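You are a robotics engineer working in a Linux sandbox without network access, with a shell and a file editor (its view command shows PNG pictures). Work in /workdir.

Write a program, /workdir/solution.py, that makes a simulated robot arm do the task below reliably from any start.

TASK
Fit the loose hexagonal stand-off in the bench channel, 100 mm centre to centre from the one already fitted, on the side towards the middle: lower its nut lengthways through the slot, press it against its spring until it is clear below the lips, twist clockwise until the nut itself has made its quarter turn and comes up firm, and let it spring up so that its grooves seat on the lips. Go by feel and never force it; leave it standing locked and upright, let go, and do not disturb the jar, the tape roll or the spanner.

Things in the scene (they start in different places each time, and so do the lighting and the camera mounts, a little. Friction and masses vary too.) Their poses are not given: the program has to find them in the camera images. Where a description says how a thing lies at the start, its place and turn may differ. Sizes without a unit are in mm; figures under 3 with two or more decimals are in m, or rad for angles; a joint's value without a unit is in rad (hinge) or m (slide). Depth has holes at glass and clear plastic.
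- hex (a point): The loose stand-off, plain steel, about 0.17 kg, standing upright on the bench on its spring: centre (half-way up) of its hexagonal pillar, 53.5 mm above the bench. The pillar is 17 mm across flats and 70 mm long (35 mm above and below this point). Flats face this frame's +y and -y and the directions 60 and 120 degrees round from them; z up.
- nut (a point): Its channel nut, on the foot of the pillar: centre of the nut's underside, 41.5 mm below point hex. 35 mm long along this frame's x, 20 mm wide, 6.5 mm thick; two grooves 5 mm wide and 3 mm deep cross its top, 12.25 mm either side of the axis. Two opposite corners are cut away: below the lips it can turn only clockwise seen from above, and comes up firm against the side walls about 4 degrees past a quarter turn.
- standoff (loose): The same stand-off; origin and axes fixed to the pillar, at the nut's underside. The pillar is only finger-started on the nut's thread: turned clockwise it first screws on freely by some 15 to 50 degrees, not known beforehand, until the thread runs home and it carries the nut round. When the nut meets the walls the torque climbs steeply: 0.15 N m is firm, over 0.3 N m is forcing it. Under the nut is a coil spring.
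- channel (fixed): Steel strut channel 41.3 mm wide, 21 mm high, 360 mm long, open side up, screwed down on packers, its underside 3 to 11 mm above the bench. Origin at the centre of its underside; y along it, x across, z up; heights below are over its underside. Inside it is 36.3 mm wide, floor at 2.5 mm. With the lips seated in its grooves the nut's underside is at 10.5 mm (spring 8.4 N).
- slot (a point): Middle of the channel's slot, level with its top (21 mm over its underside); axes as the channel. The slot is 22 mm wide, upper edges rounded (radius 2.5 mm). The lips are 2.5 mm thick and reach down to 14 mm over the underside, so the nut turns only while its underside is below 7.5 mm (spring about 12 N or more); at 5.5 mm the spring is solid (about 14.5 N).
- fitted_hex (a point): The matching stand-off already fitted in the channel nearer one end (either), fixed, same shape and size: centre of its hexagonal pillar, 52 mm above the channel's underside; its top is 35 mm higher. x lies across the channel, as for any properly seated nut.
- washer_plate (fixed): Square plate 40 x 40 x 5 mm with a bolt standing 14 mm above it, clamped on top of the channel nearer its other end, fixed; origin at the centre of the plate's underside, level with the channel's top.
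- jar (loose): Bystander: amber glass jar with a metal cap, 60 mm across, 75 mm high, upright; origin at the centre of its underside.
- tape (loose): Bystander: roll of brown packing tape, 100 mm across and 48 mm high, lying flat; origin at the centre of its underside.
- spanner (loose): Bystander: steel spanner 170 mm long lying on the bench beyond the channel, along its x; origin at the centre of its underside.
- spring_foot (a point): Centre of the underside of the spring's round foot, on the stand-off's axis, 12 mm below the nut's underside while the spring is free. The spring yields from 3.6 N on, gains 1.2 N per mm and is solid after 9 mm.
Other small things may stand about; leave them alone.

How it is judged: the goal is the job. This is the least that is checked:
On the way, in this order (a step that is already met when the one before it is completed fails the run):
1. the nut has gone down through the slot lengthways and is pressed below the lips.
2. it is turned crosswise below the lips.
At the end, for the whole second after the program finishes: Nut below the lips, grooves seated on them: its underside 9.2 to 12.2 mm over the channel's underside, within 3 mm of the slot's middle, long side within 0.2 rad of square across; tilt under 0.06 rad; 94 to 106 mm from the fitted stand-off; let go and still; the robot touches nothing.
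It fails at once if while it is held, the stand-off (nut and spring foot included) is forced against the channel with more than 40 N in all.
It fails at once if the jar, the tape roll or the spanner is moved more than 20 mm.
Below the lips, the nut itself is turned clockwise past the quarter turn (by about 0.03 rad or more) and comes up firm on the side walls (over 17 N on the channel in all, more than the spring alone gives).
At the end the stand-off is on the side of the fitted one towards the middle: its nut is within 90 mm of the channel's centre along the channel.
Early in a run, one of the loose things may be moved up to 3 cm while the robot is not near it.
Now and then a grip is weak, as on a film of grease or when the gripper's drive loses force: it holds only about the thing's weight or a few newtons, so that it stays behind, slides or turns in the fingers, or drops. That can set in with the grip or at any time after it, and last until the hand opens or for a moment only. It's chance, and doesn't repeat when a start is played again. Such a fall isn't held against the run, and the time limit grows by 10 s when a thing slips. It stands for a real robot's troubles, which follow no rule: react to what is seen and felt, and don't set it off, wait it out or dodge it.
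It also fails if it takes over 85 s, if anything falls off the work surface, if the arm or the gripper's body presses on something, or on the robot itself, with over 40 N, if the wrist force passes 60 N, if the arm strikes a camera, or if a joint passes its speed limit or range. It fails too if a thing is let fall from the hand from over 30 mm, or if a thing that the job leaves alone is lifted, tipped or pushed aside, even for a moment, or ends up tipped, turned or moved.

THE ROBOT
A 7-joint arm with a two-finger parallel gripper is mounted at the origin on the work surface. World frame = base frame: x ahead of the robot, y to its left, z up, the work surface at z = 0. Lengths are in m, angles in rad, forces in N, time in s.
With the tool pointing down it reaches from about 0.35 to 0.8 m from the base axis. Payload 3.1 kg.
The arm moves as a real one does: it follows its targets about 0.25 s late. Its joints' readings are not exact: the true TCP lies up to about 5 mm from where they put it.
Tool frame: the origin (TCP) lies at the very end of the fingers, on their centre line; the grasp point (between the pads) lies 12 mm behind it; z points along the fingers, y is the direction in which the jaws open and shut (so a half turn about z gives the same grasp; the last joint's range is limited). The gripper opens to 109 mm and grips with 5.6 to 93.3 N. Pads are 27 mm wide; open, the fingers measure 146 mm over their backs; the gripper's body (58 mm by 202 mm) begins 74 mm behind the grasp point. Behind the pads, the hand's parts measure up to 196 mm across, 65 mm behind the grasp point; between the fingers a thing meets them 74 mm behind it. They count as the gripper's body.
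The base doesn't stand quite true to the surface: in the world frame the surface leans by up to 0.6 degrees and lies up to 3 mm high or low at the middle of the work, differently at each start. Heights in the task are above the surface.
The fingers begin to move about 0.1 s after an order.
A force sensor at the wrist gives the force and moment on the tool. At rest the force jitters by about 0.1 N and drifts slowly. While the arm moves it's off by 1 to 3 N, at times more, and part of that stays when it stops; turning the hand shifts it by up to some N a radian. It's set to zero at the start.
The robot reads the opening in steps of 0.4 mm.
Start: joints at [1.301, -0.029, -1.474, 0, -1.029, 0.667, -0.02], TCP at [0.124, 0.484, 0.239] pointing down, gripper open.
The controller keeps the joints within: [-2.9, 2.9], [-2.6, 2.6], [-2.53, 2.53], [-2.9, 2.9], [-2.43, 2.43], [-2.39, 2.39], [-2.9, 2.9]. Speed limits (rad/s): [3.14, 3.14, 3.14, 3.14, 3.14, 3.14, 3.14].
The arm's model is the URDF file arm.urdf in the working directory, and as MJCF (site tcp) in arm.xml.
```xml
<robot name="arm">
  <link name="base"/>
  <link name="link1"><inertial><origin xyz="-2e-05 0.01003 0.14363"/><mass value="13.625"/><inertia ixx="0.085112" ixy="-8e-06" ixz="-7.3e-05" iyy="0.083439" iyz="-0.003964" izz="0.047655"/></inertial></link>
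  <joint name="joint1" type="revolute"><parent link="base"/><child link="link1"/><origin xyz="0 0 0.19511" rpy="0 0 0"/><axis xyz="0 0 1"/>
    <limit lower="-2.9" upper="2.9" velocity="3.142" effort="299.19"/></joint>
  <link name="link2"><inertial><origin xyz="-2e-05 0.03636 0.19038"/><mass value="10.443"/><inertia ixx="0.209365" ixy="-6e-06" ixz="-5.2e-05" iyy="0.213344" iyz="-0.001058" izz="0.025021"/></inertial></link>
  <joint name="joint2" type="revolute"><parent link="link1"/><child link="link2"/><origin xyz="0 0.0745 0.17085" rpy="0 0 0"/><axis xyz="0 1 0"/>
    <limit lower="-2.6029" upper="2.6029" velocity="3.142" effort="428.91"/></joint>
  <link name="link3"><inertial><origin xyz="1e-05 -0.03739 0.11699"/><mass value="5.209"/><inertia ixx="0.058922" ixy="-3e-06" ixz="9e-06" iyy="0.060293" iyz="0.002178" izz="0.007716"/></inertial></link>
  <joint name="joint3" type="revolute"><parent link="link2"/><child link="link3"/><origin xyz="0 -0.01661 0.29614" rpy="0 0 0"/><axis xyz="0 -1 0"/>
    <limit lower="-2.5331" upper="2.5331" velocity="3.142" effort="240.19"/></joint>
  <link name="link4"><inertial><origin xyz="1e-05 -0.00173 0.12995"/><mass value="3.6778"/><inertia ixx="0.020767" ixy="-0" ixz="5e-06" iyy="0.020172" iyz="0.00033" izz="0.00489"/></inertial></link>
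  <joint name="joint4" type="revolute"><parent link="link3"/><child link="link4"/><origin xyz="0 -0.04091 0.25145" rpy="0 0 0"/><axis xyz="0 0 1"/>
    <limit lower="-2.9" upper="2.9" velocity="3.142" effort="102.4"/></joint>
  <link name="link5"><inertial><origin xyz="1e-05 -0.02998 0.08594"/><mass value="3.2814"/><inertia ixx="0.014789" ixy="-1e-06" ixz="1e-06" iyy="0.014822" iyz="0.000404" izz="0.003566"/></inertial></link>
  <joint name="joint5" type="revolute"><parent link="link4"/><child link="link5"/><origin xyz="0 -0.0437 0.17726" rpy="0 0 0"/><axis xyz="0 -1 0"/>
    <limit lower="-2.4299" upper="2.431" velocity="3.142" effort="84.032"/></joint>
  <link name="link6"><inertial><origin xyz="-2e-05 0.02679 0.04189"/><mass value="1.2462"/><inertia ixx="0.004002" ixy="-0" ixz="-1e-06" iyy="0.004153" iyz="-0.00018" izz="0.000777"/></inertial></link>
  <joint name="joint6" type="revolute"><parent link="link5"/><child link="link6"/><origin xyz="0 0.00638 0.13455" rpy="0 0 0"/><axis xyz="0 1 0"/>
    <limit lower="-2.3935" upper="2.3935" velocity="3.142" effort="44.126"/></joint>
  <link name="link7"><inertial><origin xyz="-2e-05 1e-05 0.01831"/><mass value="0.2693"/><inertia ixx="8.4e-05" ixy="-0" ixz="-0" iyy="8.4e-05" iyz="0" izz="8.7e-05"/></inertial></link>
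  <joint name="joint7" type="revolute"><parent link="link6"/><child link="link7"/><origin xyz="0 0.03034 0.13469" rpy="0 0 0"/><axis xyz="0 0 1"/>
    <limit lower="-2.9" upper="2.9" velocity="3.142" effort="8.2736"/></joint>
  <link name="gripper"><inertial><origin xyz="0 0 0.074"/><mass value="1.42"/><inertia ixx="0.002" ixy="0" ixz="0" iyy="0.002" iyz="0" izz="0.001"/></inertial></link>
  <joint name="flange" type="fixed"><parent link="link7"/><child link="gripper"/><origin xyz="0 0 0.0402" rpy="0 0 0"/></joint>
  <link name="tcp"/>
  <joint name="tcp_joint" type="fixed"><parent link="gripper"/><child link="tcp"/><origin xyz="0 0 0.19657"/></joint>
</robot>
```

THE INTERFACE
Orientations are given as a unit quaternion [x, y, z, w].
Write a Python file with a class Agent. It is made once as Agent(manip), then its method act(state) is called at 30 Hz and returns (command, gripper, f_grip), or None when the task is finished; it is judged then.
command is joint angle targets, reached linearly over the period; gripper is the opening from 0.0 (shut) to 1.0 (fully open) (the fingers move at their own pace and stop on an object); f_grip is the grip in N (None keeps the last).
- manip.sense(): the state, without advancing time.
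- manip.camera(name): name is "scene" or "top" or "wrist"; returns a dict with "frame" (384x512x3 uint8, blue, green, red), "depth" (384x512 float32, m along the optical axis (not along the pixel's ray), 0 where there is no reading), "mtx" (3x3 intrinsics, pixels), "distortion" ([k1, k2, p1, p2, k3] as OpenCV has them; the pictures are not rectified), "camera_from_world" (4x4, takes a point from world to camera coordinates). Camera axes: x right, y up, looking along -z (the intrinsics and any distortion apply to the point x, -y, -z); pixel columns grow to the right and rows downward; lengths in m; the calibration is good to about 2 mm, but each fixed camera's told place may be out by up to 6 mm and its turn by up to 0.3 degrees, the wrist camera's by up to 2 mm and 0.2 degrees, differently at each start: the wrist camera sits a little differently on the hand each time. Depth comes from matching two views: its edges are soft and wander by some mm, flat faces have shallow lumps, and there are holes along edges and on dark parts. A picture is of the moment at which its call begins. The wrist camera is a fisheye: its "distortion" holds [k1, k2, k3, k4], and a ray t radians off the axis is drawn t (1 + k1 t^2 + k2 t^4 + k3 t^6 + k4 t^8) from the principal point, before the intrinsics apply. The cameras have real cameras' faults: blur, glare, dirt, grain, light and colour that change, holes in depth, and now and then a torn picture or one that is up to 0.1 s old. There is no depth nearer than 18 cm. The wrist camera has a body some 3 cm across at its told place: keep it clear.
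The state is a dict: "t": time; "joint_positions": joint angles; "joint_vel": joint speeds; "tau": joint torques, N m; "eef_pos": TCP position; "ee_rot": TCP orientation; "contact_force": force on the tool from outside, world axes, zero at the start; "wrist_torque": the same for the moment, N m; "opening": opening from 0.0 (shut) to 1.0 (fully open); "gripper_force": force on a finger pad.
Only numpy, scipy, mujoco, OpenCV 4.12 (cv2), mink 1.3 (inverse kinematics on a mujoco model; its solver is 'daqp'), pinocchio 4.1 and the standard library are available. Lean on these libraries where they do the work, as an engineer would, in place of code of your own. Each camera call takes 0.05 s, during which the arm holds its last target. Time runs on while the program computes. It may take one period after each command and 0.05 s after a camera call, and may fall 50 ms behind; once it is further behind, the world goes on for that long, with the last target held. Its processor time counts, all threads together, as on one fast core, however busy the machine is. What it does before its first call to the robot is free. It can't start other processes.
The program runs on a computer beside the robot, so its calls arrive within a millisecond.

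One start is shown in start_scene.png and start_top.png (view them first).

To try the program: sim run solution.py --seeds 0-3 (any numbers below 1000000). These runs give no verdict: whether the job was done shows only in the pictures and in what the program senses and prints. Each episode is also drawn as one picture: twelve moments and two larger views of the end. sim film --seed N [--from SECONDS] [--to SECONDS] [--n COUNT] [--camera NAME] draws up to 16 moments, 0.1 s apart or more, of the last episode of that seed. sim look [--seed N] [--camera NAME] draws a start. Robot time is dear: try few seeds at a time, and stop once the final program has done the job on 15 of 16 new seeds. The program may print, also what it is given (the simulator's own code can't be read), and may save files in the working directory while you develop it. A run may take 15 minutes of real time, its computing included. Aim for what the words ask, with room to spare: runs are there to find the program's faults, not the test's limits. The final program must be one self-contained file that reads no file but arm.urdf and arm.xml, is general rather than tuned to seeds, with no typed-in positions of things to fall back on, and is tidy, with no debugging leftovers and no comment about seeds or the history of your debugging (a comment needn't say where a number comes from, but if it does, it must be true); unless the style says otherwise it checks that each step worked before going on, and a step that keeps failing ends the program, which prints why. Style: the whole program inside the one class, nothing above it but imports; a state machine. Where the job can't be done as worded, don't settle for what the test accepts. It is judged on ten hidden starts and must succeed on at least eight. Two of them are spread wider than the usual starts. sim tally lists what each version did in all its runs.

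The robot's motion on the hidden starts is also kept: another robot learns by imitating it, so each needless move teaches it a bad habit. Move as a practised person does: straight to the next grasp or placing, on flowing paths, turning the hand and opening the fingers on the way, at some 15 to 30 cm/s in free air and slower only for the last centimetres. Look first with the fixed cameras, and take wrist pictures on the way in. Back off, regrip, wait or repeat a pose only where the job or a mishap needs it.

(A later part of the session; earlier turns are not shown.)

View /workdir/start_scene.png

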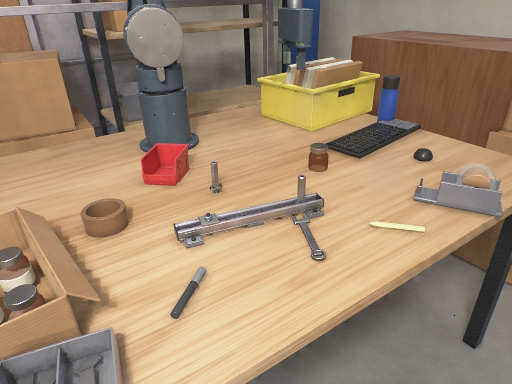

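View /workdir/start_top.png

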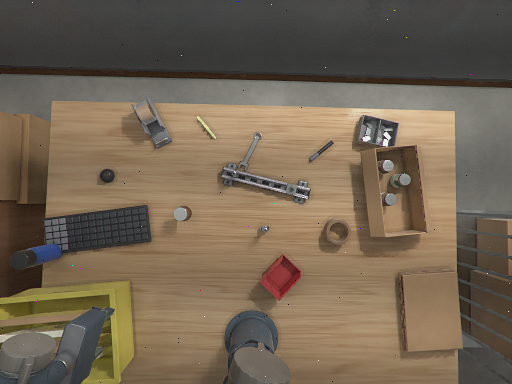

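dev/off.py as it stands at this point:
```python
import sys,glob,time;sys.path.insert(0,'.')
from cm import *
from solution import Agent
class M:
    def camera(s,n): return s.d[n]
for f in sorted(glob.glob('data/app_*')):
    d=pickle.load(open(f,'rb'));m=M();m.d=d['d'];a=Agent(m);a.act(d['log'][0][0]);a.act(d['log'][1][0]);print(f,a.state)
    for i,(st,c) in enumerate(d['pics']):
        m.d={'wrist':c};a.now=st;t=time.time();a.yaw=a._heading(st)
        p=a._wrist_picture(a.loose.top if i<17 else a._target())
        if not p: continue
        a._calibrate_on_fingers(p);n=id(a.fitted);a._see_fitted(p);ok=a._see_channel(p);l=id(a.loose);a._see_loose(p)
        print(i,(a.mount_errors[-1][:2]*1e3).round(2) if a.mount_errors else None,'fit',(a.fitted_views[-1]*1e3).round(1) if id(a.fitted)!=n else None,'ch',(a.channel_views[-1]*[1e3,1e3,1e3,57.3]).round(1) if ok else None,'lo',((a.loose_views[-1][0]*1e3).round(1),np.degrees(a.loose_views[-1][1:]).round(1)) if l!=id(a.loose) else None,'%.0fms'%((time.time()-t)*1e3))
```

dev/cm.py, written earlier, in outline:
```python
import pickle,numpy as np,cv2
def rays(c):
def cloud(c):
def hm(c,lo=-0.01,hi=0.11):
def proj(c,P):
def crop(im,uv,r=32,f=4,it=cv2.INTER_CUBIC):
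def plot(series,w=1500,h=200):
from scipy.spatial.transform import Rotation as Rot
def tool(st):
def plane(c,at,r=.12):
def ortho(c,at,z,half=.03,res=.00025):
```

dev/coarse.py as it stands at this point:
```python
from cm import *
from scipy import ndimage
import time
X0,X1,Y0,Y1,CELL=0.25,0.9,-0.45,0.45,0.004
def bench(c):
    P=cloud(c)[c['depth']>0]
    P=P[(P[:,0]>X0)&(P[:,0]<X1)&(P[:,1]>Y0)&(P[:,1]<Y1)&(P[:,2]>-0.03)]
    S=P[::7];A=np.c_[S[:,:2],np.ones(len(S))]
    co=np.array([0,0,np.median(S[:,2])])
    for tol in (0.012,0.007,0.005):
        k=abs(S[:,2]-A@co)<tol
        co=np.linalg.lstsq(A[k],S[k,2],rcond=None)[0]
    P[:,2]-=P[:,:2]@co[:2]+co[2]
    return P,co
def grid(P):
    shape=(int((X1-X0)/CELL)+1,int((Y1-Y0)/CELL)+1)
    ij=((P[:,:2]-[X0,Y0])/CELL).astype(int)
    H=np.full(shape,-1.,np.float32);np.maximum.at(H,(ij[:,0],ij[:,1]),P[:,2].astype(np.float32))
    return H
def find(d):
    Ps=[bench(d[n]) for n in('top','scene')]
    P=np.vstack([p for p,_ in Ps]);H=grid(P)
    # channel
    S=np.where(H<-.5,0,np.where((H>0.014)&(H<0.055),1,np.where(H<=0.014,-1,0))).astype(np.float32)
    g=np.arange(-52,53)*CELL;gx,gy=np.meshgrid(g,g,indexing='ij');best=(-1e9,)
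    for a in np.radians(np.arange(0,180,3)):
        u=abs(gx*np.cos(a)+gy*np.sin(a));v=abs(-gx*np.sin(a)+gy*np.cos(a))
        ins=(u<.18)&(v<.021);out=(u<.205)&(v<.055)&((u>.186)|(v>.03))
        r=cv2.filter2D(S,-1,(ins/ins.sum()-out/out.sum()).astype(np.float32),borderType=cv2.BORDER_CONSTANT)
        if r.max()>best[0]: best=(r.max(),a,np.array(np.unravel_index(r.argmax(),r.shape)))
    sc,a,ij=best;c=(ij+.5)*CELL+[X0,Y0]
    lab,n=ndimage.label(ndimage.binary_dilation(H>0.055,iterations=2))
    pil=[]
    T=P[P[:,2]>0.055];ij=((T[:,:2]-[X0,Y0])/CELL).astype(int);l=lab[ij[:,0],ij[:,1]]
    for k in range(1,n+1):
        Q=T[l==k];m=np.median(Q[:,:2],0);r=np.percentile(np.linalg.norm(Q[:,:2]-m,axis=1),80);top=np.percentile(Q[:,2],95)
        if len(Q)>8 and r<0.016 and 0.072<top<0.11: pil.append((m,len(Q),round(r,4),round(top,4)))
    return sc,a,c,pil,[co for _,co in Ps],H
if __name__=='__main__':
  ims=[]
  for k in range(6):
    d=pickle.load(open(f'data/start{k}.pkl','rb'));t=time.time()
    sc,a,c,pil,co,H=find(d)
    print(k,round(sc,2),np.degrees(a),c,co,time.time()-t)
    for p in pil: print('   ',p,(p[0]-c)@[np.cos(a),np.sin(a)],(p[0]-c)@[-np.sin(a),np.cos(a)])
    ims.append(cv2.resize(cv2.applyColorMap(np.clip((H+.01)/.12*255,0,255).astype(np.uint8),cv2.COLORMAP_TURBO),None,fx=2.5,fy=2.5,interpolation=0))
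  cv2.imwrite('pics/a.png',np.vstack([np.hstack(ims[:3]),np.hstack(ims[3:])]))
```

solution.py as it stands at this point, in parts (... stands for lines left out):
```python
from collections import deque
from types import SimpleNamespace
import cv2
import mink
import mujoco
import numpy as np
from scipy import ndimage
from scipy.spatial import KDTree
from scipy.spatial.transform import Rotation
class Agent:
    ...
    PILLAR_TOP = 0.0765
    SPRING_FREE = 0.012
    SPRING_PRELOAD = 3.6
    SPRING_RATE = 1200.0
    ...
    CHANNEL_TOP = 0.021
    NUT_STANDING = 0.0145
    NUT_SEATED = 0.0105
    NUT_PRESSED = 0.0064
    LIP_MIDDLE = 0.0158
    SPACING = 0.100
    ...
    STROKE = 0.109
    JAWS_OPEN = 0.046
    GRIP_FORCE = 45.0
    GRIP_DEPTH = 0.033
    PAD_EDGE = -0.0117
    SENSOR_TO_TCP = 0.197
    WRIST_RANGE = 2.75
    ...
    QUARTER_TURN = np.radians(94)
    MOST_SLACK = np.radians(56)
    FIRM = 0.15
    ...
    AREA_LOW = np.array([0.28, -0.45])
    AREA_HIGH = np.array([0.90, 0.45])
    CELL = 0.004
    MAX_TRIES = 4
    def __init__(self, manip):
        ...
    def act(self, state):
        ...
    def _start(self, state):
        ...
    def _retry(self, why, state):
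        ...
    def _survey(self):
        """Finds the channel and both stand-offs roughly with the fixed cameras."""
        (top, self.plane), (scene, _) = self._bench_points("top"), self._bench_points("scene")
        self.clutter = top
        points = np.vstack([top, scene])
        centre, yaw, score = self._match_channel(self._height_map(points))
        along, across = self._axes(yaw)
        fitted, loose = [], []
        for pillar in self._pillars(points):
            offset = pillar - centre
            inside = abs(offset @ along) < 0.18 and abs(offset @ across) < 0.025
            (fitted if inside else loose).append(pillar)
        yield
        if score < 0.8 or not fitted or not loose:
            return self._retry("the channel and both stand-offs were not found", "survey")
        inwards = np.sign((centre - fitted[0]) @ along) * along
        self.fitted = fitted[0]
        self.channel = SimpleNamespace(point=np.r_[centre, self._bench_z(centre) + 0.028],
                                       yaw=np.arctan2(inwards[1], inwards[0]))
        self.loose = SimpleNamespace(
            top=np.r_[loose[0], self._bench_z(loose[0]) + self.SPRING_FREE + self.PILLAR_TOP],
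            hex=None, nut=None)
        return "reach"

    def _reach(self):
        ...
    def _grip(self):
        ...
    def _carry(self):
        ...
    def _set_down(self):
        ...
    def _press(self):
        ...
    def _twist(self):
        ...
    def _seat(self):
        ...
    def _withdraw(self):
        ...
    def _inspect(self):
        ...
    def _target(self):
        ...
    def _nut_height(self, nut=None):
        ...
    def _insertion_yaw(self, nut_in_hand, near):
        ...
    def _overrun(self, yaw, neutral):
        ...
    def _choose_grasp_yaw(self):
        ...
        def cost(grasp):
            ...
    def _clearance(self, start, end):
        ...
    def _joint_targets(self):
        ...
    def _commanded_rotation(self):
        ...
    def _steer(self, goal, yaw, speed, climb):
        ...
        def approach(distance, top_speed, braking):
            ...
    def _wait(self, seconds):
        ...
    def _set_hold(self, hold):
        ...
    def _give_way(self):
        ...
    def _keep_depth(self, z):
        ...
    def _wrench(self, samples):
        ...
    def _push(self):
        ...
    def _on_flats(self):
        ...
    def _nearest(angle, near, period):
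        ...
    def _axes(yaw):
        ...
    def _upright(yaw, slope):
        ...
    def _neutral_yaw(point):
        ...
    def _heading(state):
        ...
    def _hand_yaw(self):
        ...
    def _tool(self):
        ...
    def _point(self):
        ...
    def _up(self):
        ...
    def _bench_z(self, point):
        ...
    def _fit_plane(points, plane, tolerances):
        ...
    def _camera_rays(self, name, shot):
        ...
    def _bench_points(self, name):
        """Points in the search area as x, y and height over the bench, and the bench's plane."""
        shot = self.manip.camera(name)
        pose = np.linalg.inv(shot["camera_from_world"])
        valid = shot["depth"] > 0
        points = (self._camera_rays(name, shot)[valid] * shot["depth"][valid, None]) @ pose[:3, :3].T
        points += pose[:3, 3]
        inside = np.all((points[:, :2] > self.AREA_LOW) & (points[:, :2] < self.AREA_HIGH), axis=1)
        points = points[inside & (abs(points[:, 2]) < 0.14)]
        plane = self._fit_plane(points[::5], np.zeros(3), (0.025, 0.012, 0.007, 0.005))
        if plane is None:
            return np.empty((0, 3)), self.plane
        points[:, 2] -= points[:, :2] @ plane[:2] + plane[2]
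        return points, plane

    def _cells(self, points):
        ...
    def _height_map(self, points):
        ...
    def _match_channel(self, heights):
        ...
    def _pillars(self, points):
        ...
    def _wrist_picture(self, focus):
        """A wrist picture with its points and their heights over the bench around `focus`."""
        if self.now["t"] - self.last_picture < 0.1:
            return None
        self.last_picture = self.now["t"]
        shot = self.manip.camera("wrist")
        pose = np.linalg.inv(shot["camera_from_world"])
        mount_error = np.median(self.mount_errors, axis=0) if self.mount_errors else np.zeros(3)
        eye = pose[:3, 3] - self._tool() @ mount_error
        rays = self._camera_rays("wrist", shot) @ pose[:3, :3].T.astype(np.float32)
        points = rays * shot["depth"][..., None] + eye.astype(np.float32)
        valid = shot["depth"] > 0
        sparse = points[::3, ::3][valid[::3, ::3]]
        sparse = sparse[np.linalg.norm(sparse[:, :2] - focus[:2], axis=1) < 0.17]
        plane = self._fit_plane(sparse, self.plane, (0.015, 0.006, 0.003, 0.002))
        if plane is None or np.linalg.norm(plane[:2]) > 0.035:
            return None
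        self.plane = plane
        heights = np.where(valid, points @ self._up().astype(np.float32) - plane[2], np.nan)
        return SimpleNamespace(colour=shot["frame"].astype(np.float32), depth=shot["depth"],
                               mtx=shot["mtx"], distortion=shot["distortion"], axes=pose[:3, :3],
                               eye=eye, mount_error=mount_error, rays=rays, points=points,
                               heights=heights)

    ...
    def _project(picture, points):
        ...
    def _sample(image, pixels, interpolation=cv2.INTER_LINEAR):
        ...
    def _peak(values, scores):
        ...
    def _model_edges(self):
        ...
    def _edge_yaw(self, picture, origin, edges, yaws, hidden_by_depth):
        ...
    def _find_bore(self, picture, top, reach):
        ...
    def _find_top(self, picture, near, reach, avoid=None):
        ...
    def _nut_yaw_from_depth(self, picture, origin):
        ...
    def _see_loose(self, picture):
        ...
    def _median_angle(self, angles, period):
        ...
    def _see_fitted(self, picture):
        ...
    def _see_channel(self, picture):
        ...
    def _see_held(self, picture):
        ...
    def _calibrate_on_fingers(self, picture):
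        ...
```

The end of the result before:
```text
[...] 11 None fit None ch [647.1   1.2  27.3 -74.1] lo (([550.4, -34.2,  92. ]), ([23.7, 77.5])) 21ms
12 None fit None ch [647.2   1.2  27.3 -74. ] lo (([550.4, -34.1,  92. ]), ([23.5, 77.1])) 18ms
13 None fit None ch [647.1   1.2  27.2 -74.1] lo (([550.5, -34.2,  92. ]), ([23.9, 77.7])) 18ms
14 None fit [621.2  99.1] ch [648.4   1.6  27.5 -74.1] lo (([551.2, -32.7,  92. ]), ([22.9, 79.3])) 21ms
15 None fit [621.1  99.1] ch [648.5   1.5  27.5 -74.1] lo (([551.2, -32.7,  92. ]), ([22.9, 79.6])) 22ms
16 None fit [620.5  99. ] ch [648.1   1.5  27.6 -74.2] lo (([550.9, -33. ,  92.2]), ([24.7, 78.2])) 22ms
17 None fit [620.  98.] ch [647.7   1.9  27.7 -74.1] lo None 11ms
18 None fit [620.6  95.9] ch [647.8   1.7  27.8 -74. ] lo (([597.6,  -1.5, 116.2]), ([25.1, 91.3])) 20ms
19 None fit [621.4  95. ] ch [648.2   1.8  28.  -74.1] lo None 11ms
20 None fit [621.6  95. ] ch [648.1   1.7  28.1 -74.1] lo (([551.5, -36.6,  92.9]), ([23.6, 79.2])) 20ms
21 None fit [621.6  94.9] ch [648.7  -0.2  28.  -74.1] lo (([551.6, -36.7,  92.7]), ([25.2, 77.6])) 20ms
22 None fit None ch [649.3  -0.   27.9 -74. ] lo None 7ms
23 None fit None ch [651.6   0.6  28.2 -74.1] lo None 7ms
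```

```bash
cd /workdir; python - <<'E'
s=open('solution.py').read()
s=s.replace('''            (fitted if inside else loose).append(pillar)
''','''            if inside:
                fitted.append(pillar)
            elif 0.33 < np.linalg.norm(pillar) < 0.82:
                loose.append(pillar)
''')
s=s.replace('''        valid = shot["depth"] > 0
        sparse =''','''        # The hand is too near to have depth; readings along its outline are smeared.
        holes = (shot["depth"] == 0).astype(np.uint8)
        hand = cv2.dilate(cv2.erode(holes, np.ones((5, 5))), np.ones((11, 11)))
        valid = (holes | hand) == 0
        sparse =''')
open('solution.py','w').write(s)
E
sed -i 's/a=Agent(m);/a=Agent(m);a.JAWS_OPEN=.049;/' dev/off.py; python dev/off.py | sed 's/array//g' | grep -v "^\(1[0-2]\|2[0-1]\) "
```

```text
data/app_4463.pkl reach
4 [ 2.32 -0.06] fit None ch [ 642.3   -8.    28.4 -103.5] lo None 9ms
5 [ 2.28 -0.09] fit None ch [ 642.5   -8.3   28.6 -103.6] lo None 11ms
6 [ 2.35 -0.07] fit [670.1  91.9] ch [ 643.1   -4.5   29.4 -103.6] lo (([456.1,  18.7,  89.2]), ([ 35.2, 168.6])) 19ms
7 [2.12 0.05] fit [669.3  93.1] ch [ 643.5   -4.1   29.9 -103.7] lo (([456.1,  19.1,  89.4]), ([ 37.2, 167. ])) 19ms
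8 [1.83 0.06] fit [669.  94.] ch [ 643.7   -3.6   30.2 -103.7] lo (([456. ,  19.2,  89.5]), ([ 38.4, 166.7])) 19ms
9 [1.79 0.04] fit [668.6  93.9] ch [ 644.    -3.3   30.1 -103.6] lo (([456.3,  19.2,  89.7]), ([ 37.8, 167.4])) 19ms
13 [ 1.45 -0.3 ] fit None ch [ 643.7   -3.2   30.4 -103.6] lo (([456. ,  19. ,  89.6]), ([ 37.3, 166.8])) 18ms
14 [ 1.46 -0.33] fit None ch [ 643.6   -3.2   30.3 -103.5] lo (([456.1,  19. ,  89.8]), ([ 38.5, 166.4])) 18ms
15 [ 1.46 -0.49] fit None ch [ 644.    -3.3   30.6 -103.7] lo (([455.9,  19. ,  89.7]), ([ 39.5, 166. ])) 18ms
16 [ 1.63 -0.01] fit None ch [ 644.4   -3.4   31.1 -103.7] lo None 8ms
17 [2.06 0.14] fit None ch [ 645.1   -3.6   31.5 -103.7] lo None 7ms
18 [ 2.14 -0.04] fit None ch [ 645.6   -3.7   31.7 -103.6] lo None 10ms
19 [ 2.18 -0.07] fit [669.   93.2] ch [ 645.1   -3.9   31.7 -103.8] lo (([456.2,  18.6,  90.7]), ([ 30.9, 167.2])) 19ms
22 [ 1.48 -0.34] fit None ch [ 646.    -4.1   31.8 -103.5] lo None 7ms
data/app_4957.pkl reach
3 [ 1.55 -0.19] fit None ch None lo None 7ms
4 [ 1.83 -1.  ] fit None ch [627.4  51.3  26.8  75.5] lo None 8ms
5 [ 1.88 -0.69] fit None ch [624.6  51.5  27.2  73.8] lo (([490.4, 121.5,  93.7]), ([ 9.2, 37.2])) 18ms
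6 [ 1.86 -0.77] fit None ch [624.5  51.7  27.9  74. ] lo (([489.8, 122.2,  94.2]), ([15.8, 34.6])) 18ms
7 [ 1.86 -0.62] fit [599.6 -39.8] ch [626.1  56.7  28.6  73.9] lo (([489.7, 122.2,  94.7]), ([15.5, 32.8])) 19ms
8 [ 1.86 -0.65] fit [599.6 -39.8] ch [626.2  56.6  28.7  73.8] lo (([489.7, 122.2,  94.7]), ([12.8, 32.1])) 19ms
9 [ 1.88 -0.72] fit [599.6 -39.8] ch [626.4  56.6  28.8  73.8] lo (([489.8, 122.1,  94.7]), ([13.5, 31.3])) 20ms
13 [ 1.89 -0.08] fit None ch [626.8  56.4  28.8  73.9] lo (([493.4, 105.2,  94.7]), ([13.9, 33. ])) 19ms
14 [ 1.93 -0.37] fit None ch [627.7  56.2  29.1  74. ] lo (([493.7, 105.2,  94.8]), ([16.6, 31.5])) 21ms
15 [ 1.94 -0.36] fit None ch [627.7  56.2  29.1  73.9] lo (([493.6, 105.3,  94.7]), ([17.3, 30.3])) 22ms
16 [ 2.34 -0.31] fit [601.2 -39.8] ch [627.6  56.2  29.2  73.9] lo (([493.2, 105.3,  94.9]), ([15.1, 29. ])) 20ms
17 [ 1.94 -0.3 ] fit None ch [627.9  56.1  29.5  74.1] lo None 10ms
18 [1.89 0.01] fit None ch [627.9  56.1  30.1  74. ] lo None 7ms
19 [ 1.9  -1.96] fit None ch [627.9  56.1  30.3  73.8] lo (([492.8, 104.8,  95.8]), ([13.7, 30. ])) 18ms
22 [ 1.91 -0.52] fit None ch [628.6  55.9  30.4  74.1] lo None 8ms
23 [ 1.93 -0.27] fit None ch [629.7  55.6  30.1  74.2] lo None 7ms
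data/app_5273.pkl reach
4 [0.58 0.18] fit None ch [682.6  73.8  28.2 -87. ] lo None 10ms
5 [0.59 0.2 ] fit None ch [683.3  73.8  29.2 -86.7] lo (([541.5, -11.6,  88.3]), ([55.7, 73.9])) 22ms
6 [0.65 0.21] fit None ch [683.3  73.8  30.3 -86.8] lo (([541. , -11.6,  88.5]), ([56.8, 69.7])) 22ms
7 [ 0.95 -0.69] fit None ch [683.7  73.8  31.1 -86.7] lo (([541.3, -11.5,  88.7]), ([ 0.4, 72.7])) 22ms
8 [0.72 0.18] fit [678.7 185.3] ch [683.3  85.4  31.4 -86.7] lo (([541.2, -11.6,  89. ]), ([56. , 70.2])) 22ms
9 [0.63 0.21] fit None ch [683.6  85.4  31.4 -86.8] lo (([541.5, -11.5,  88.9]), ([-0.5, 71.5])) 21ms
13 [0.54 0.22] fit None ch [684.2  85.4  31.9 -86.7] lo (([542. , -11.7,  88.9]), ([-0.1, 71.3])) 21ms
14 [0.51 0.2 ] fit None ch [684.1  85.4  31.9 -86.6] lo (([541.9, -11.7,  88.9]), ([-0.3, 71.1])) 20ms
15 [0.54 0.33] fit None ch [684.3  85.4  32.  -86.7] lo (([541.9, -11.7,  89. ]), ([-0.6, 71.9])) 21ms
16 [0.66 0.18] fit None ch [684.8  85.5  32.1 -86.6] lo None 8ms
17 [-0.64  0.3 ] fit None ch [685.3  85.5  32.3 -86.8] lo None 8ms
18 [0.51 0.05] fit None ch [685.3  85.5  32.6 -86.8] lo None 7ms
19 [0.53 0.18] fit [679.8 184.6] ch [685.3  85.1  32.6 -86.8] lo None 9ms
22 [0.48 0.35] fit None ch [686.9  84.8  32.8 -86.5] lo None 7ms
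data/app_5359.pkl reach
5 [1.4  1.64] fit None ch [648.9  -9.1  26.2 -74. ] lo None 9ms
6 [1.41 1.68] fit [622.5  96.5] ch [648.7  -0.1  26.6 -74.1] lo (([528.8, -24.3,  92. ]), ([25.7, 79. ])) 22ms
7 [1.42 1.63] fit [622.4  96.8] ch [648.8   0.1  27.1 -74.1] lo (([551.9, -34.1,  91.9]), ([21.2, 78.1])) 21ms
8 [1.45 1.68] fit [622.1  97.3] ch [649.    0.4  27.3 -74.1] lo (([552. , -34.3,  92.3]), ([22.6, 75.9])) 20ms
9 [1.41 1.63] fit [621.8  97.4] ch [648.8   0.6  27.4 -73.9] lo (([551.9, -34.3,  92.2]), ([24.2, 78.1])) 20ms
13 [1.46 1.67] fit None ch [649.3   1.1  27.2 -74.1] lo (([552.6, -34.4,  92. ]), ([23.9, 77.7])) 20ms
14 [1.42 1.38] fit [622.6  97.4] ch [649.5   1.1  27.5 -74.1] lo (([552.6, -34.4,  92. ]), ([22.9, 79.3])) 21ms
15 [1.43 1.37] fit [622.6  97.5] ch [649.6   1.1  27.5 -74.1] lo (([552.6, -34.4,  92. ]), ([22.9, 79.6])) 21ms
16 [1.42 1.36] fit [622.3  97.7] ch [649.6   1.2  27.6 -74.2] lo (([552.7, -34.4,  92.2]), ([24.7, 78.2])) 21ms
17 [1.4  1.67] fit [622.2  97.7] ch [649.9   1.4  27.7 -74.1] lo None 11ms
18 [1.43 1.82] fit [622.4  97. ] ch [650.1   1.4  27.8 -74. ] lo None 9ms
19 [1.41 1.84] fit [622.7  96.7] ch [650.2   1.4  28.  -74.1] lo None 11ms
22 [1.44 1.69] fit None ch [650.8   1.1  27.9 -74. ] lo None 8ms
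23 [1.43 1.48] fit None ch [651.6   1.3  28.2 -74.1] lo None 8ms
```

```bash
cd /workdir; cat > dev/wrap.txt <<'E'


_Base = Agent
class _Tap:
    def __init__(s, m, a): s.m=m; s.a=a
    def sense(s): return s.m.sense()
    def camera(s, n):
        c=s.m.camera(n); s.a.pics.append((n,s.a.state,s.a.now,c)); return c
class Agent(_Base):
    def __init__(s, m):
        s.pics=[]; s.log=[]; s.prev=None
        super().__init__(_Tap(m,s))
    def act(s, st):
        import pickle,traceback
        try: r=super().act(st)
        except Exception:
            print(traceback.format_exc()); r=None
        try: h=s._nut_height()
        except Exception: h=0
        s.log.append(dict(st=st,state=s.state,pos=s.pos.copy(),yaw=s.yaw,hyaw=s._hand_yaw(),pt=s._point(),w=s._wrench(1),h=h,tg=s._target() if s.channel else np.zeros(3),nih=s.nut_in_hand,turned=s.turned,dbg=getattr(s,'dbg',None),loose=s.loose,ch=s.channel,fit=s.fitted,hold=s.hold,plane=s.plane))
        if s.state!=s.prev: s.seq=getattr(s,'seq','')+' %s@%.1f'%(s.state,st['t']); s.prev=s.state
        if r is None or st['t']>80:
            key='%d_%d'%tuple((np.linalg.inv(s.pics[0][3]['camera_from_world'])[:2,3]*1e4+[0,1000]).round()) if s.pics else 'x'
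            pickle.dump(dict(log=s.log,pics=s.pics),open('/workdir/data/run_%s.pkl'%key,'wb'))
            tw=[l['w'][5] for l in s.log if l['state'] in('twist','seat')]
            pr=[np.linalg.norm(l['w'][:2]) for l in s.log if l['state'] in('press','twist','seat')]
            pz=[l['w'][2] for l in s.log if l['state'] in('press','twist','seat')]
            print(key,s.seq,'| pics',len(s.pics),'| Mz %.3f lat %.1f Fz %.1f turned %.0f nih %.0f'%(max(tw or[0]),max(pr or[0]),max(pz or[0]),np.degrees(s.turned),np.degrees(s.nut_in_hand)))
            return None
        return r
E
cat > dev/go.sh <<'E'
cd /workdir; cat solution.py dev/wrap.txt $2 > dev/logged.py; time sim run dev/logged.py --seeds $1 | grep -v "printed:\|drawn"
E
cat > dev/pl.py <<'E'
from cm import *
import sys
d=pickle.load(open('data/run_%s.pkl'%sys.argv[1],'rb'));t0=float(sys.argv[2]) if len(sys.argv)>2 else 0;t1=float(sys.argv[3]) if len(sys.argv)>3 else 99
L=[l for l in d['log'] if t0<=l['st']['t']<=t1];t=np.array([l['st']['t'] for l in L]);g=lambda k:np.array([l[k] for l in L]);s=lambda k:np.array([l['st'][k] for l in L])
ch=d['log'][-1]['ch'];ax=np.array([[np.cos(ch.yaw),np.sin(ch.yaw)],[-np.sin(ch.yaw),np.cos(ch.yaw)]])
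v=np.gradient(s('eef_pos'),t,axis=0)
cv2.imwrite('pics/b.png',plot([('speed xy,z; spin/10',t,np.c_[np.linalg.norm(v[:,:2],axis=1),v[:,2],np.gradient(g('hyaw'),t)/10]),('h',t,np.clip(g('h')*1e3,0,45)),('along,across (meas; cmd)',t,np.clip(np.c_[(g('pt')-g('tg'))[:,:2]@ax.T,(g('pos')-g('tg'))[:,:2]@ax.T]*1e3,-4,4)),('F',t,g('w')[:,:3]),('Mz',t,g('w')[:,5]),('yaw err deg',t,np.clip(np.degrees(g('yaw')-g('hyaw')),-3,3)),('open, gf/3',t,np.c_[np.minimum(s('opening')*109,22),s('gripper_force')/3])],h=170))
E
bash dev/go.sh 0-3
```

```text
seed 0: stopped at 17.89 s: the program stopped with an error, or used up its computing time (17.89 s, 0.14 s of it while the program computed)
  peaks (forces smoothed over 0.04 s; joint_speed as a share of its limit): {'wrist_N': 12.03, 'joint_speed': 0.42}
    Traceback (most recent call last):
      File "/workdir/dev/logged.py", line 831, in act
        pickle.dump(dict(log=s.log,pics=s.pics),open('/workdir/data/run_%s.pkl'%key,'wb'))
        ~~~~~~~~~~~^^^^^^^^^^^^^^^^^^^^^^^^^^^^^^^^^^^^^^^^^^^^^^^^^^^^^^^^^^^^^^^^^^^^^^^
    OSError: [Errno 27] File too large
    Seated: nut 10.5 mm over the underside, 100.8 mm from the fitted one.
seed 1: ran (23.28 s, 0.13 s of it while the program computed)
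  peaks (forces smoothed over 0.04 s; joint_speed as a share of its limit): {'wrist_N': 12.71, 'joint_speed': 0.39}
    Seated: nut 10.0 mm over the underside, 99.7 mm from the fitted one.
    5321_978  survey@0.0 reach@0.3 grip@4.6 carry@5.0 press@7.1 twist@9.2 seat@19.8 withdraw@20.8 inspect@21.7 done@21.9 | pics 47 | Mz 0.162 lat 2.8 Fz 15.9 turned 131 nih 54
seed 2: stopped at 8.14 s: the program stopped with an error, or used up its computing time (8.14 s, 0.59 s of it while the program computed)
  peaks (forces smoothed over 0.04 s; joint_speed as a share of its limit): {'wrist_N': 2.41, 'joint_speed': 0.24}
    Traceback (most recent call last):
      File "/workdir/dev/logged.py", line 831, in act
        pickle.dump(dict(log=s.log,pics=s.pics),open('/workdir/data/run_%s.pkl'%key,'wb'))
        ~~~~~~~~~~~^^^^^^^^^^^^^^^^^^^^^^^^^^^^^^^^^^^^^^^^^^^^^^^^^^^^^^^^^^^^^^^^^^^^^^^
    OSError: [Errno 27] File too large
    7.2 s: the stand-off was not seen from the wrist; trying again.
    7.4 s: the channel and both stand-offs were not found; trying again.
    7.6 s: the channel and both stand-offs were not found; trying again.
    7.9 s: the channel and both stand-offs were not found; trying again.
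    Giving up at 8.1 s: the channel and both stand-offs were not found, 4 times.
seed 3: stopped at 19.28 s: the program stopped with an error, or used up its computing time (19.28 s, 0.13 s of it while the program computed)
  peaks (forces smoothed over 0.04 s; joint_speed as a share of its limit): {'wrist_N': 13.79, 'joint_speed': 0.38}
    Traceback (most recent call last):
      File "/workdir/dev/logged.py", line 831, in act
        pickle.dump(dict(log=s.log,pics=s.pics),open('/workdir/data/run_%s.pkl'%key,'wb'))
        ~~~~~~~~~~~^^^^^^^^^^^^^^^^^^^^^^^^^^^^^^^^^^^^^^^^^^^^^^^^^^^^^^^^^^^^^^^^^^^^^^^
    OSError: [Errno 27] File too large
    Seated: nut 10.1 mm over the underside, 99.3 mm from the fitted one.
4 run

real	0m43.595s
user	0m0.028s
sys	0m0.010s
```

```bash
cd /workdir; python dev/pl.py 5321_978; python - <<'E'
s=open('dev/wrap.txt').read()
s=s.replace("pickle.dump(dict(log=s.log,pics=s.pics),open('/workdir/data/run_%s.pkl'%key,'wb'))","""pickle.dump(dict(log=s.log),open('/workdir/data/run_%s.pkl'%key,'wb'))
            for k in range(0,len(s.pics),30): pickle.dump(s.pics[k:k+30],open('/workdir/data/pics_%s_%03d.pkl'%(key,k),'wb'))""")
open('dev/wrap.txt','w').write(s)
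E
cat >> dev/cm.py <<'E'
import glob
def loadpics(key): return sum((pickle.load(open(f,'rb')) for f in sorted(glob.glob('data/pics_%s_*'%key))),[])
E
ls -la data; df -h . ; bash dev/go.sh 2
```

View /workdir/pics/b.png

```text
total 445448
drwxr-xr-x 2 agent agent     4096 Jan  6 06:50 .
drwxr-xr-x 5 agent agent     4096 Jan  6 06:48 ..
-rw-r--r-- 1 agent agent 34742791 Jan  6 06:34 app_4463.pkl
-rw-r--r-- 1 agent agent 36120037 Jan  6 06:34 app_4957.pkl
-rw-r--r-- 1 agent agent 34742096 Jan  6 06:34 app_5273.pkl
-rw-r--r-- 1 agent agent 36118647 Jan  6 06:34 app_5359.pkl
-rw-r--r-- 1 agent agent 11526268 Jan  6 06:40 grip_4463.pkl
-rw-r--r-- 1 agent agent 11483379 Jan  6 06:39 grip_5273.pkl
-rw-r--r-- 1 agent agent 67108864 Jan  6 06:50 run_5312_1056.pkl
-rw-r--r-- 1 agent agent 65253814 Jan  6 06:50 run_5321_978.pkl
-rw-r--r-- 1 agent agent 67108864 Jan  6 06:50 run_5342_938.pkl
-rw-r--r-- 1 agent agent 67108864 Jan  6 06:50 run_5397_799.pkl
-rw-r--r-- 1 agent agent  4130979 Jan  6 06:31 start0.pkl
-rw-r--r-- 1 agent agent  4130979 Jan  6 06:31 start1.pkl
-rw-r--r-- 1 agent agent  4130979 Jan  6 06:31 start2.pkl
-rw-r--r-- 1 agent agent  4130979 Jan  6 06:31 start3.pkl
-rw-r--r-- 1 agent agent  4130979 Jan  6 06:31 start4.pkl
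-rw-r--r-- 1 agent agent  4130979 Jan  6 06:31 start5.pkl
Filesystem      Size  Used Avail Use% Mounted on
/dev/vda        252G  2.4G   79G   3% /
seed 2: ran (9.41 s, 0.56 s of it while the program computed)
  peaks (forces smoothed over 0.04 s; joint_speed as a share of its limit): {'wrist_N': 2.42, 'joint_speed': 0.24}
    7.1 s: the stand-off was not seen from the wrist; trying again.
    7.4 s: the channel and both stand-offs were not found; trying again.
    7.6 s: the channel and both stand-offs were not found; trying again.
    7.9 s: the channel and both stand-offs were not found; trying again.
    Giving up at 8.1 s: the channel and both stand-offs were not found, 4 times.
    5312_1056  survey@0.0 reach@0.3 survey@7.1 failed@8.1 | pics 63 | Mz 0.000 lat 0.0 Fz 0.0 turned 0 nih 0
1 run

real	0m27.029s
user	0m0.023s
sys	0m0.014s
```

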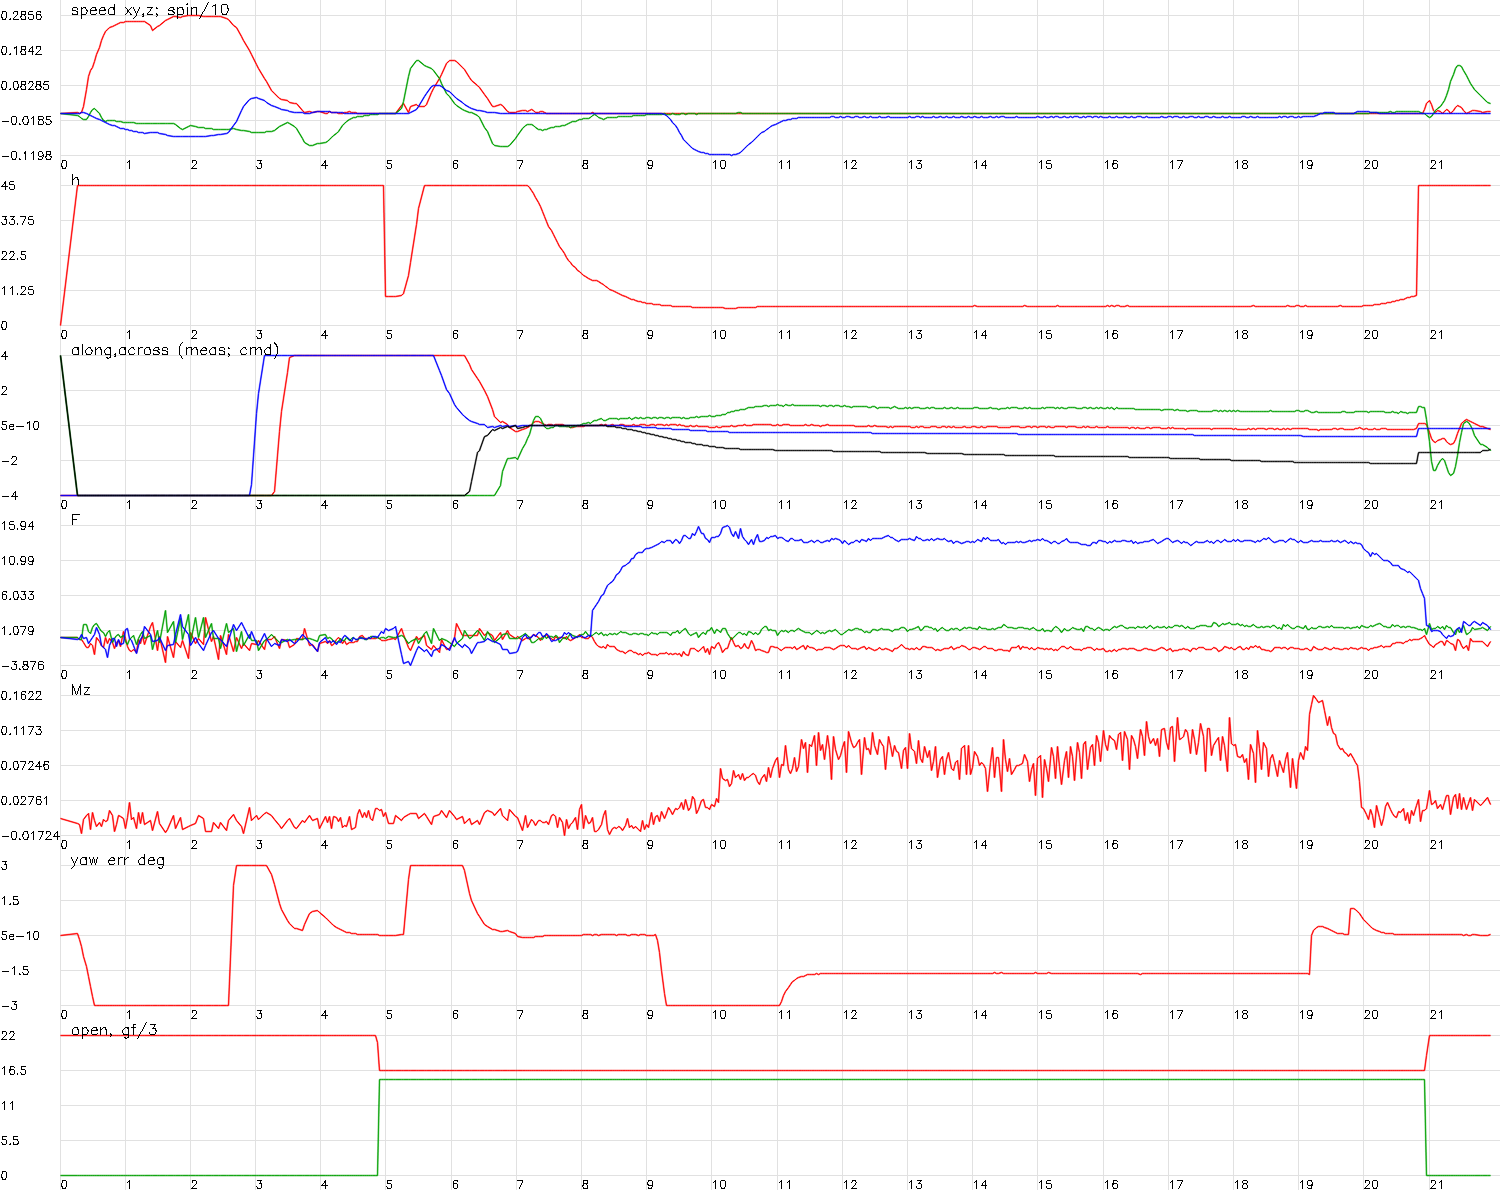

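```bash
cd /workdir; rm data/run_5342_938.pkl data/run_5397_799.pkl; cat > dev/rep.py <<'E'
import sys,glob,time;sys.path.insert(0,'.')
from cm import *
from solution import Agent
class M:
    def camera(s,n): return s.d[n]
P=loadpics(sys.argv[1]);m=M();m.d={n:c for n,_,_,c in P[:2]};a=Agent(m);a.act(P[0][2]);a.act(P[0][2])
ims=[]
for i,(n,state,st,c) in enumerate(P[2:]):
        if n!='wrist' or state!='reach': continue
        m.d={'wrist':c};a.now=st;t=time.time();a.yaw=a._heading(st)
        p=a._wrist_picture(a.loose.top)
        ims.append(c['frame'])
        if not p: print('no pic');continue
        a._calibrate_on_fingers(p);n=id(a.fitted);a._see_fitted(p);ok=a._see_channel(p);l=id(a.loose);a._see_loose(p)
        print(i,'%.1f'%st['t'],(a.mount_errors[-1][:2]*1e3).round(2) if a.mount_errors else None,'fit',(a.fitted_views[-1]*1e3).round(1) if id(a.fitted)!=n else None,'ch',(a.channel_views[-1]*[1e3,1e3,1e3,57.3]).round(1) if ok else None,'lo',((a.loose_views[-1][0]*1e3).round(1),np.degrees(a.loose_views[-1][1:]).round(1)) if l!=id(a.loose) else None,'%.0fms'%((time.time()-t)*1e3))
k=[3,8,12,16,22,len(ims)-1];k=[min(i,len(ims)-1) for i in k]
cv2.imwrite('pics/a.png',np.vstack([np.hstack([ims[i][:250] for i in k[:3]]),np.hstack([ims[i][:250] for i in k[3:]])]))
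E
python dev/rep.py 5312_1056 | sed 's/array//g' | head -32
```

View /workdir/pics/a.png

```text
no pic
no pic
2 1.2 [ 2.33 -0.18] fit None ch [ 644.2   -9.    27.8 -102.8] lo None 13ms
3 1.3 [ 2.35 -0.15] fit None ch [ 643.9   -9.3   27.8 -103.1] lo None 14ms
4 1.5 [ 2.3  -0.13] fit None ch [ 642.5   -8.9   27.9 -103.6] lo None 14ms
5 1.6 [ 2.28 -0.14] fit None ch [ 643.2   -9.1   28.4 -103.4] lo None 14ms
6 1.7 [ 2.33 -0.07] fit None ch [ 642.2   -8.8   28.3 -103.7] lo (([456.9,  16.8,  89.4]), ([ 43.1, 168.3])) 25ms
7 1.8 [ 2.   -0.04] fit None ch [ 642.3   -8.8   28.4 -103.9] lo (([457. ,  17.1,  89.2]), ([ 37.6, 166.8])) 25ms
8 1.9 [ 1.82 -0.03] fit None ch [ 642.1   -8.7   29.  -103.7] lo (([456.5,  17.7,  89.6]), ([ 35.9, 165.3])) 24ms
9 2.0 [ 1.68 -0.03] fit None ch [ 642.3   -8.7   28.9 -103.9] lo (([456.6,  17.7,  89.3]), ([ 37.5, 165.6])) 25ms
10 2.2 [ 1.58 -0.02] fit None ch [ 642.    -8.6   29.4 -103.8] lo (([456.5,  18.2,  89.5]), ([ 35.4, 166.2])) 26ms
11 2.3 [1.52 0.01] fit None ch [ 642.3   -8.7   29.4 -103.6] lo (([456.4,  18.5,  89.6]), ([ 33.8, 167. ])) 28ms
12 2.4 [ 1.49 -0.03] fit None ch [ 642.3   -8.7   29.9 -103.6] lo (([456.2,  18.4,  89.2]), ([ 34.7, 168.1])) 25ms
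13 2.5 [ 1.48 -0.03] fit None ch [ 642.3   -8.8   29.9 -103.7] lo (([456.1,  18.7,  89.4]), ([ 36. , 167.2])) 25ms
14 2.6 [ 1.46 -0.33] fit None ch [ 642.2   -8.7   30.1 -103.7] lo (([456. ,  18.8,  89.5]), ([ 38.8, 167.8])) 24ms
15 2.7 [ 1.47 -0.23] fit None ch [ 642.4   -8.8   30.1 -103.6] lo (([455.9,  18.9,  89.7]), ([ 38.2, 167.5])) 21ms
16 2.9 [ 1.42 -0.28] fit None ch [ 642.2   -8.7   30.3 -103.6] lo (([455.8,  19.1,  89.8]), ([ 38.3, 167.2])) 22ms
17 3.0 [ 1.45 -0.34] fit None ch [ 642.2   -8.7   30.4 -103.6] lo (([455.9,  19. ,  89.9]), ([ 39. , 167.7])) 20ms
18 3.1 [ 1.44 -0.17] fit None ch [ 642.2   -8.7   30.3 -103.4] lo (([455.7,  19. ,  89.6]), ([ 38.1, 167.1])) 22ms
19 3.2 [ 1.49 -0.22] fit None ch [ 642.2   -8.7   30.4 -103.4] lo (([455.6,  19. ,  89.6]), ([ 37. , 166.7])) 20ms
20 3.3 [ 1.47 -0.18] fit None ch [ 642.1   -8.7   30.3 -103.5] lo (([455.7,  19. ,  89.7]), ([ 37.7, 167.3])) 20ms
21 3.4 [ 1.43 -0.28] fit None ch [ 642.1   -8.7   30.4 -103.6] lo (([455.7,  19. ,  89.7]), ([ 37.8, 167.3])) 19ms
22 3.6 [ 1.47 -0.19] fit None ch [ 642.1   -8.7   30.4 -103.6] lo (([455.7,  19.1,  89.8]), ([ 37.5, 167. ])) 19ms
23 3.7 [ 1.43 -0.24] fit None ch [ 642.    -8.7   30.4 -103.6] lo (([455.8,  19.1,  89.9]), ([ 37.5, 166.8])) 21ms
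24 3.8 [ 1.47 -0.22] fit None ch [ 642.1   -8.7   30.4 -103.5] lo (([455.7,  19.1,  89.8]), ([ 37.8, 167.2])) 19ms
25 3.9 [ 1.45 -0.21] fit None ch [ 642.1   -8.7   30.5 -103.5] lo (([455.7,  19.2,  89.8]), ([ 37.1, 167. ])) 17ms
26 4.0 [ 1.44 -0.34] fit None ch [ 642.1   -8.7   30.4 -103.6] lo (([455.7,  19.1,  89.8]), ([ 37.5, 166.9])) 17ms
27 4.1 [ 1.47 -0.26] fit None ch [ 642.1   -8.7   30.4 -103.5] lo (([455.7,  19.2,  89.9]), ([ 37.3, 167.2])) 17ms
28 4.3 [ 1.48 -0.22] fit None ch [ 642.1   -8.7   30.4 -103.5] lo (([455.7,  19.2,  89.8]), ([ 37.6, 166.9])) 17ms
29 4.4 [ 1.48 -0.39] fit None ch [ 642.2   -8.7   30.5 -103.6] lo (([455.7,  19.1,  89.7]), ([ 37.2, 167.1])) 17ms
30 4.5 [ 1.43 -0.22] fit None ch [ 642.1   -8.7   30.3 -103.5] lo (([455.7,  19.1,  89.9]), ([ 37.6, 167.9])) 17ms
31 4.6 [ 1.44 -0.21] fit None ch [ 642.1   -8.7   30.4 -103.6] lo (([455.7,  19.1,  89.9]), ([ 36.7, 167.6])) 16ms
```

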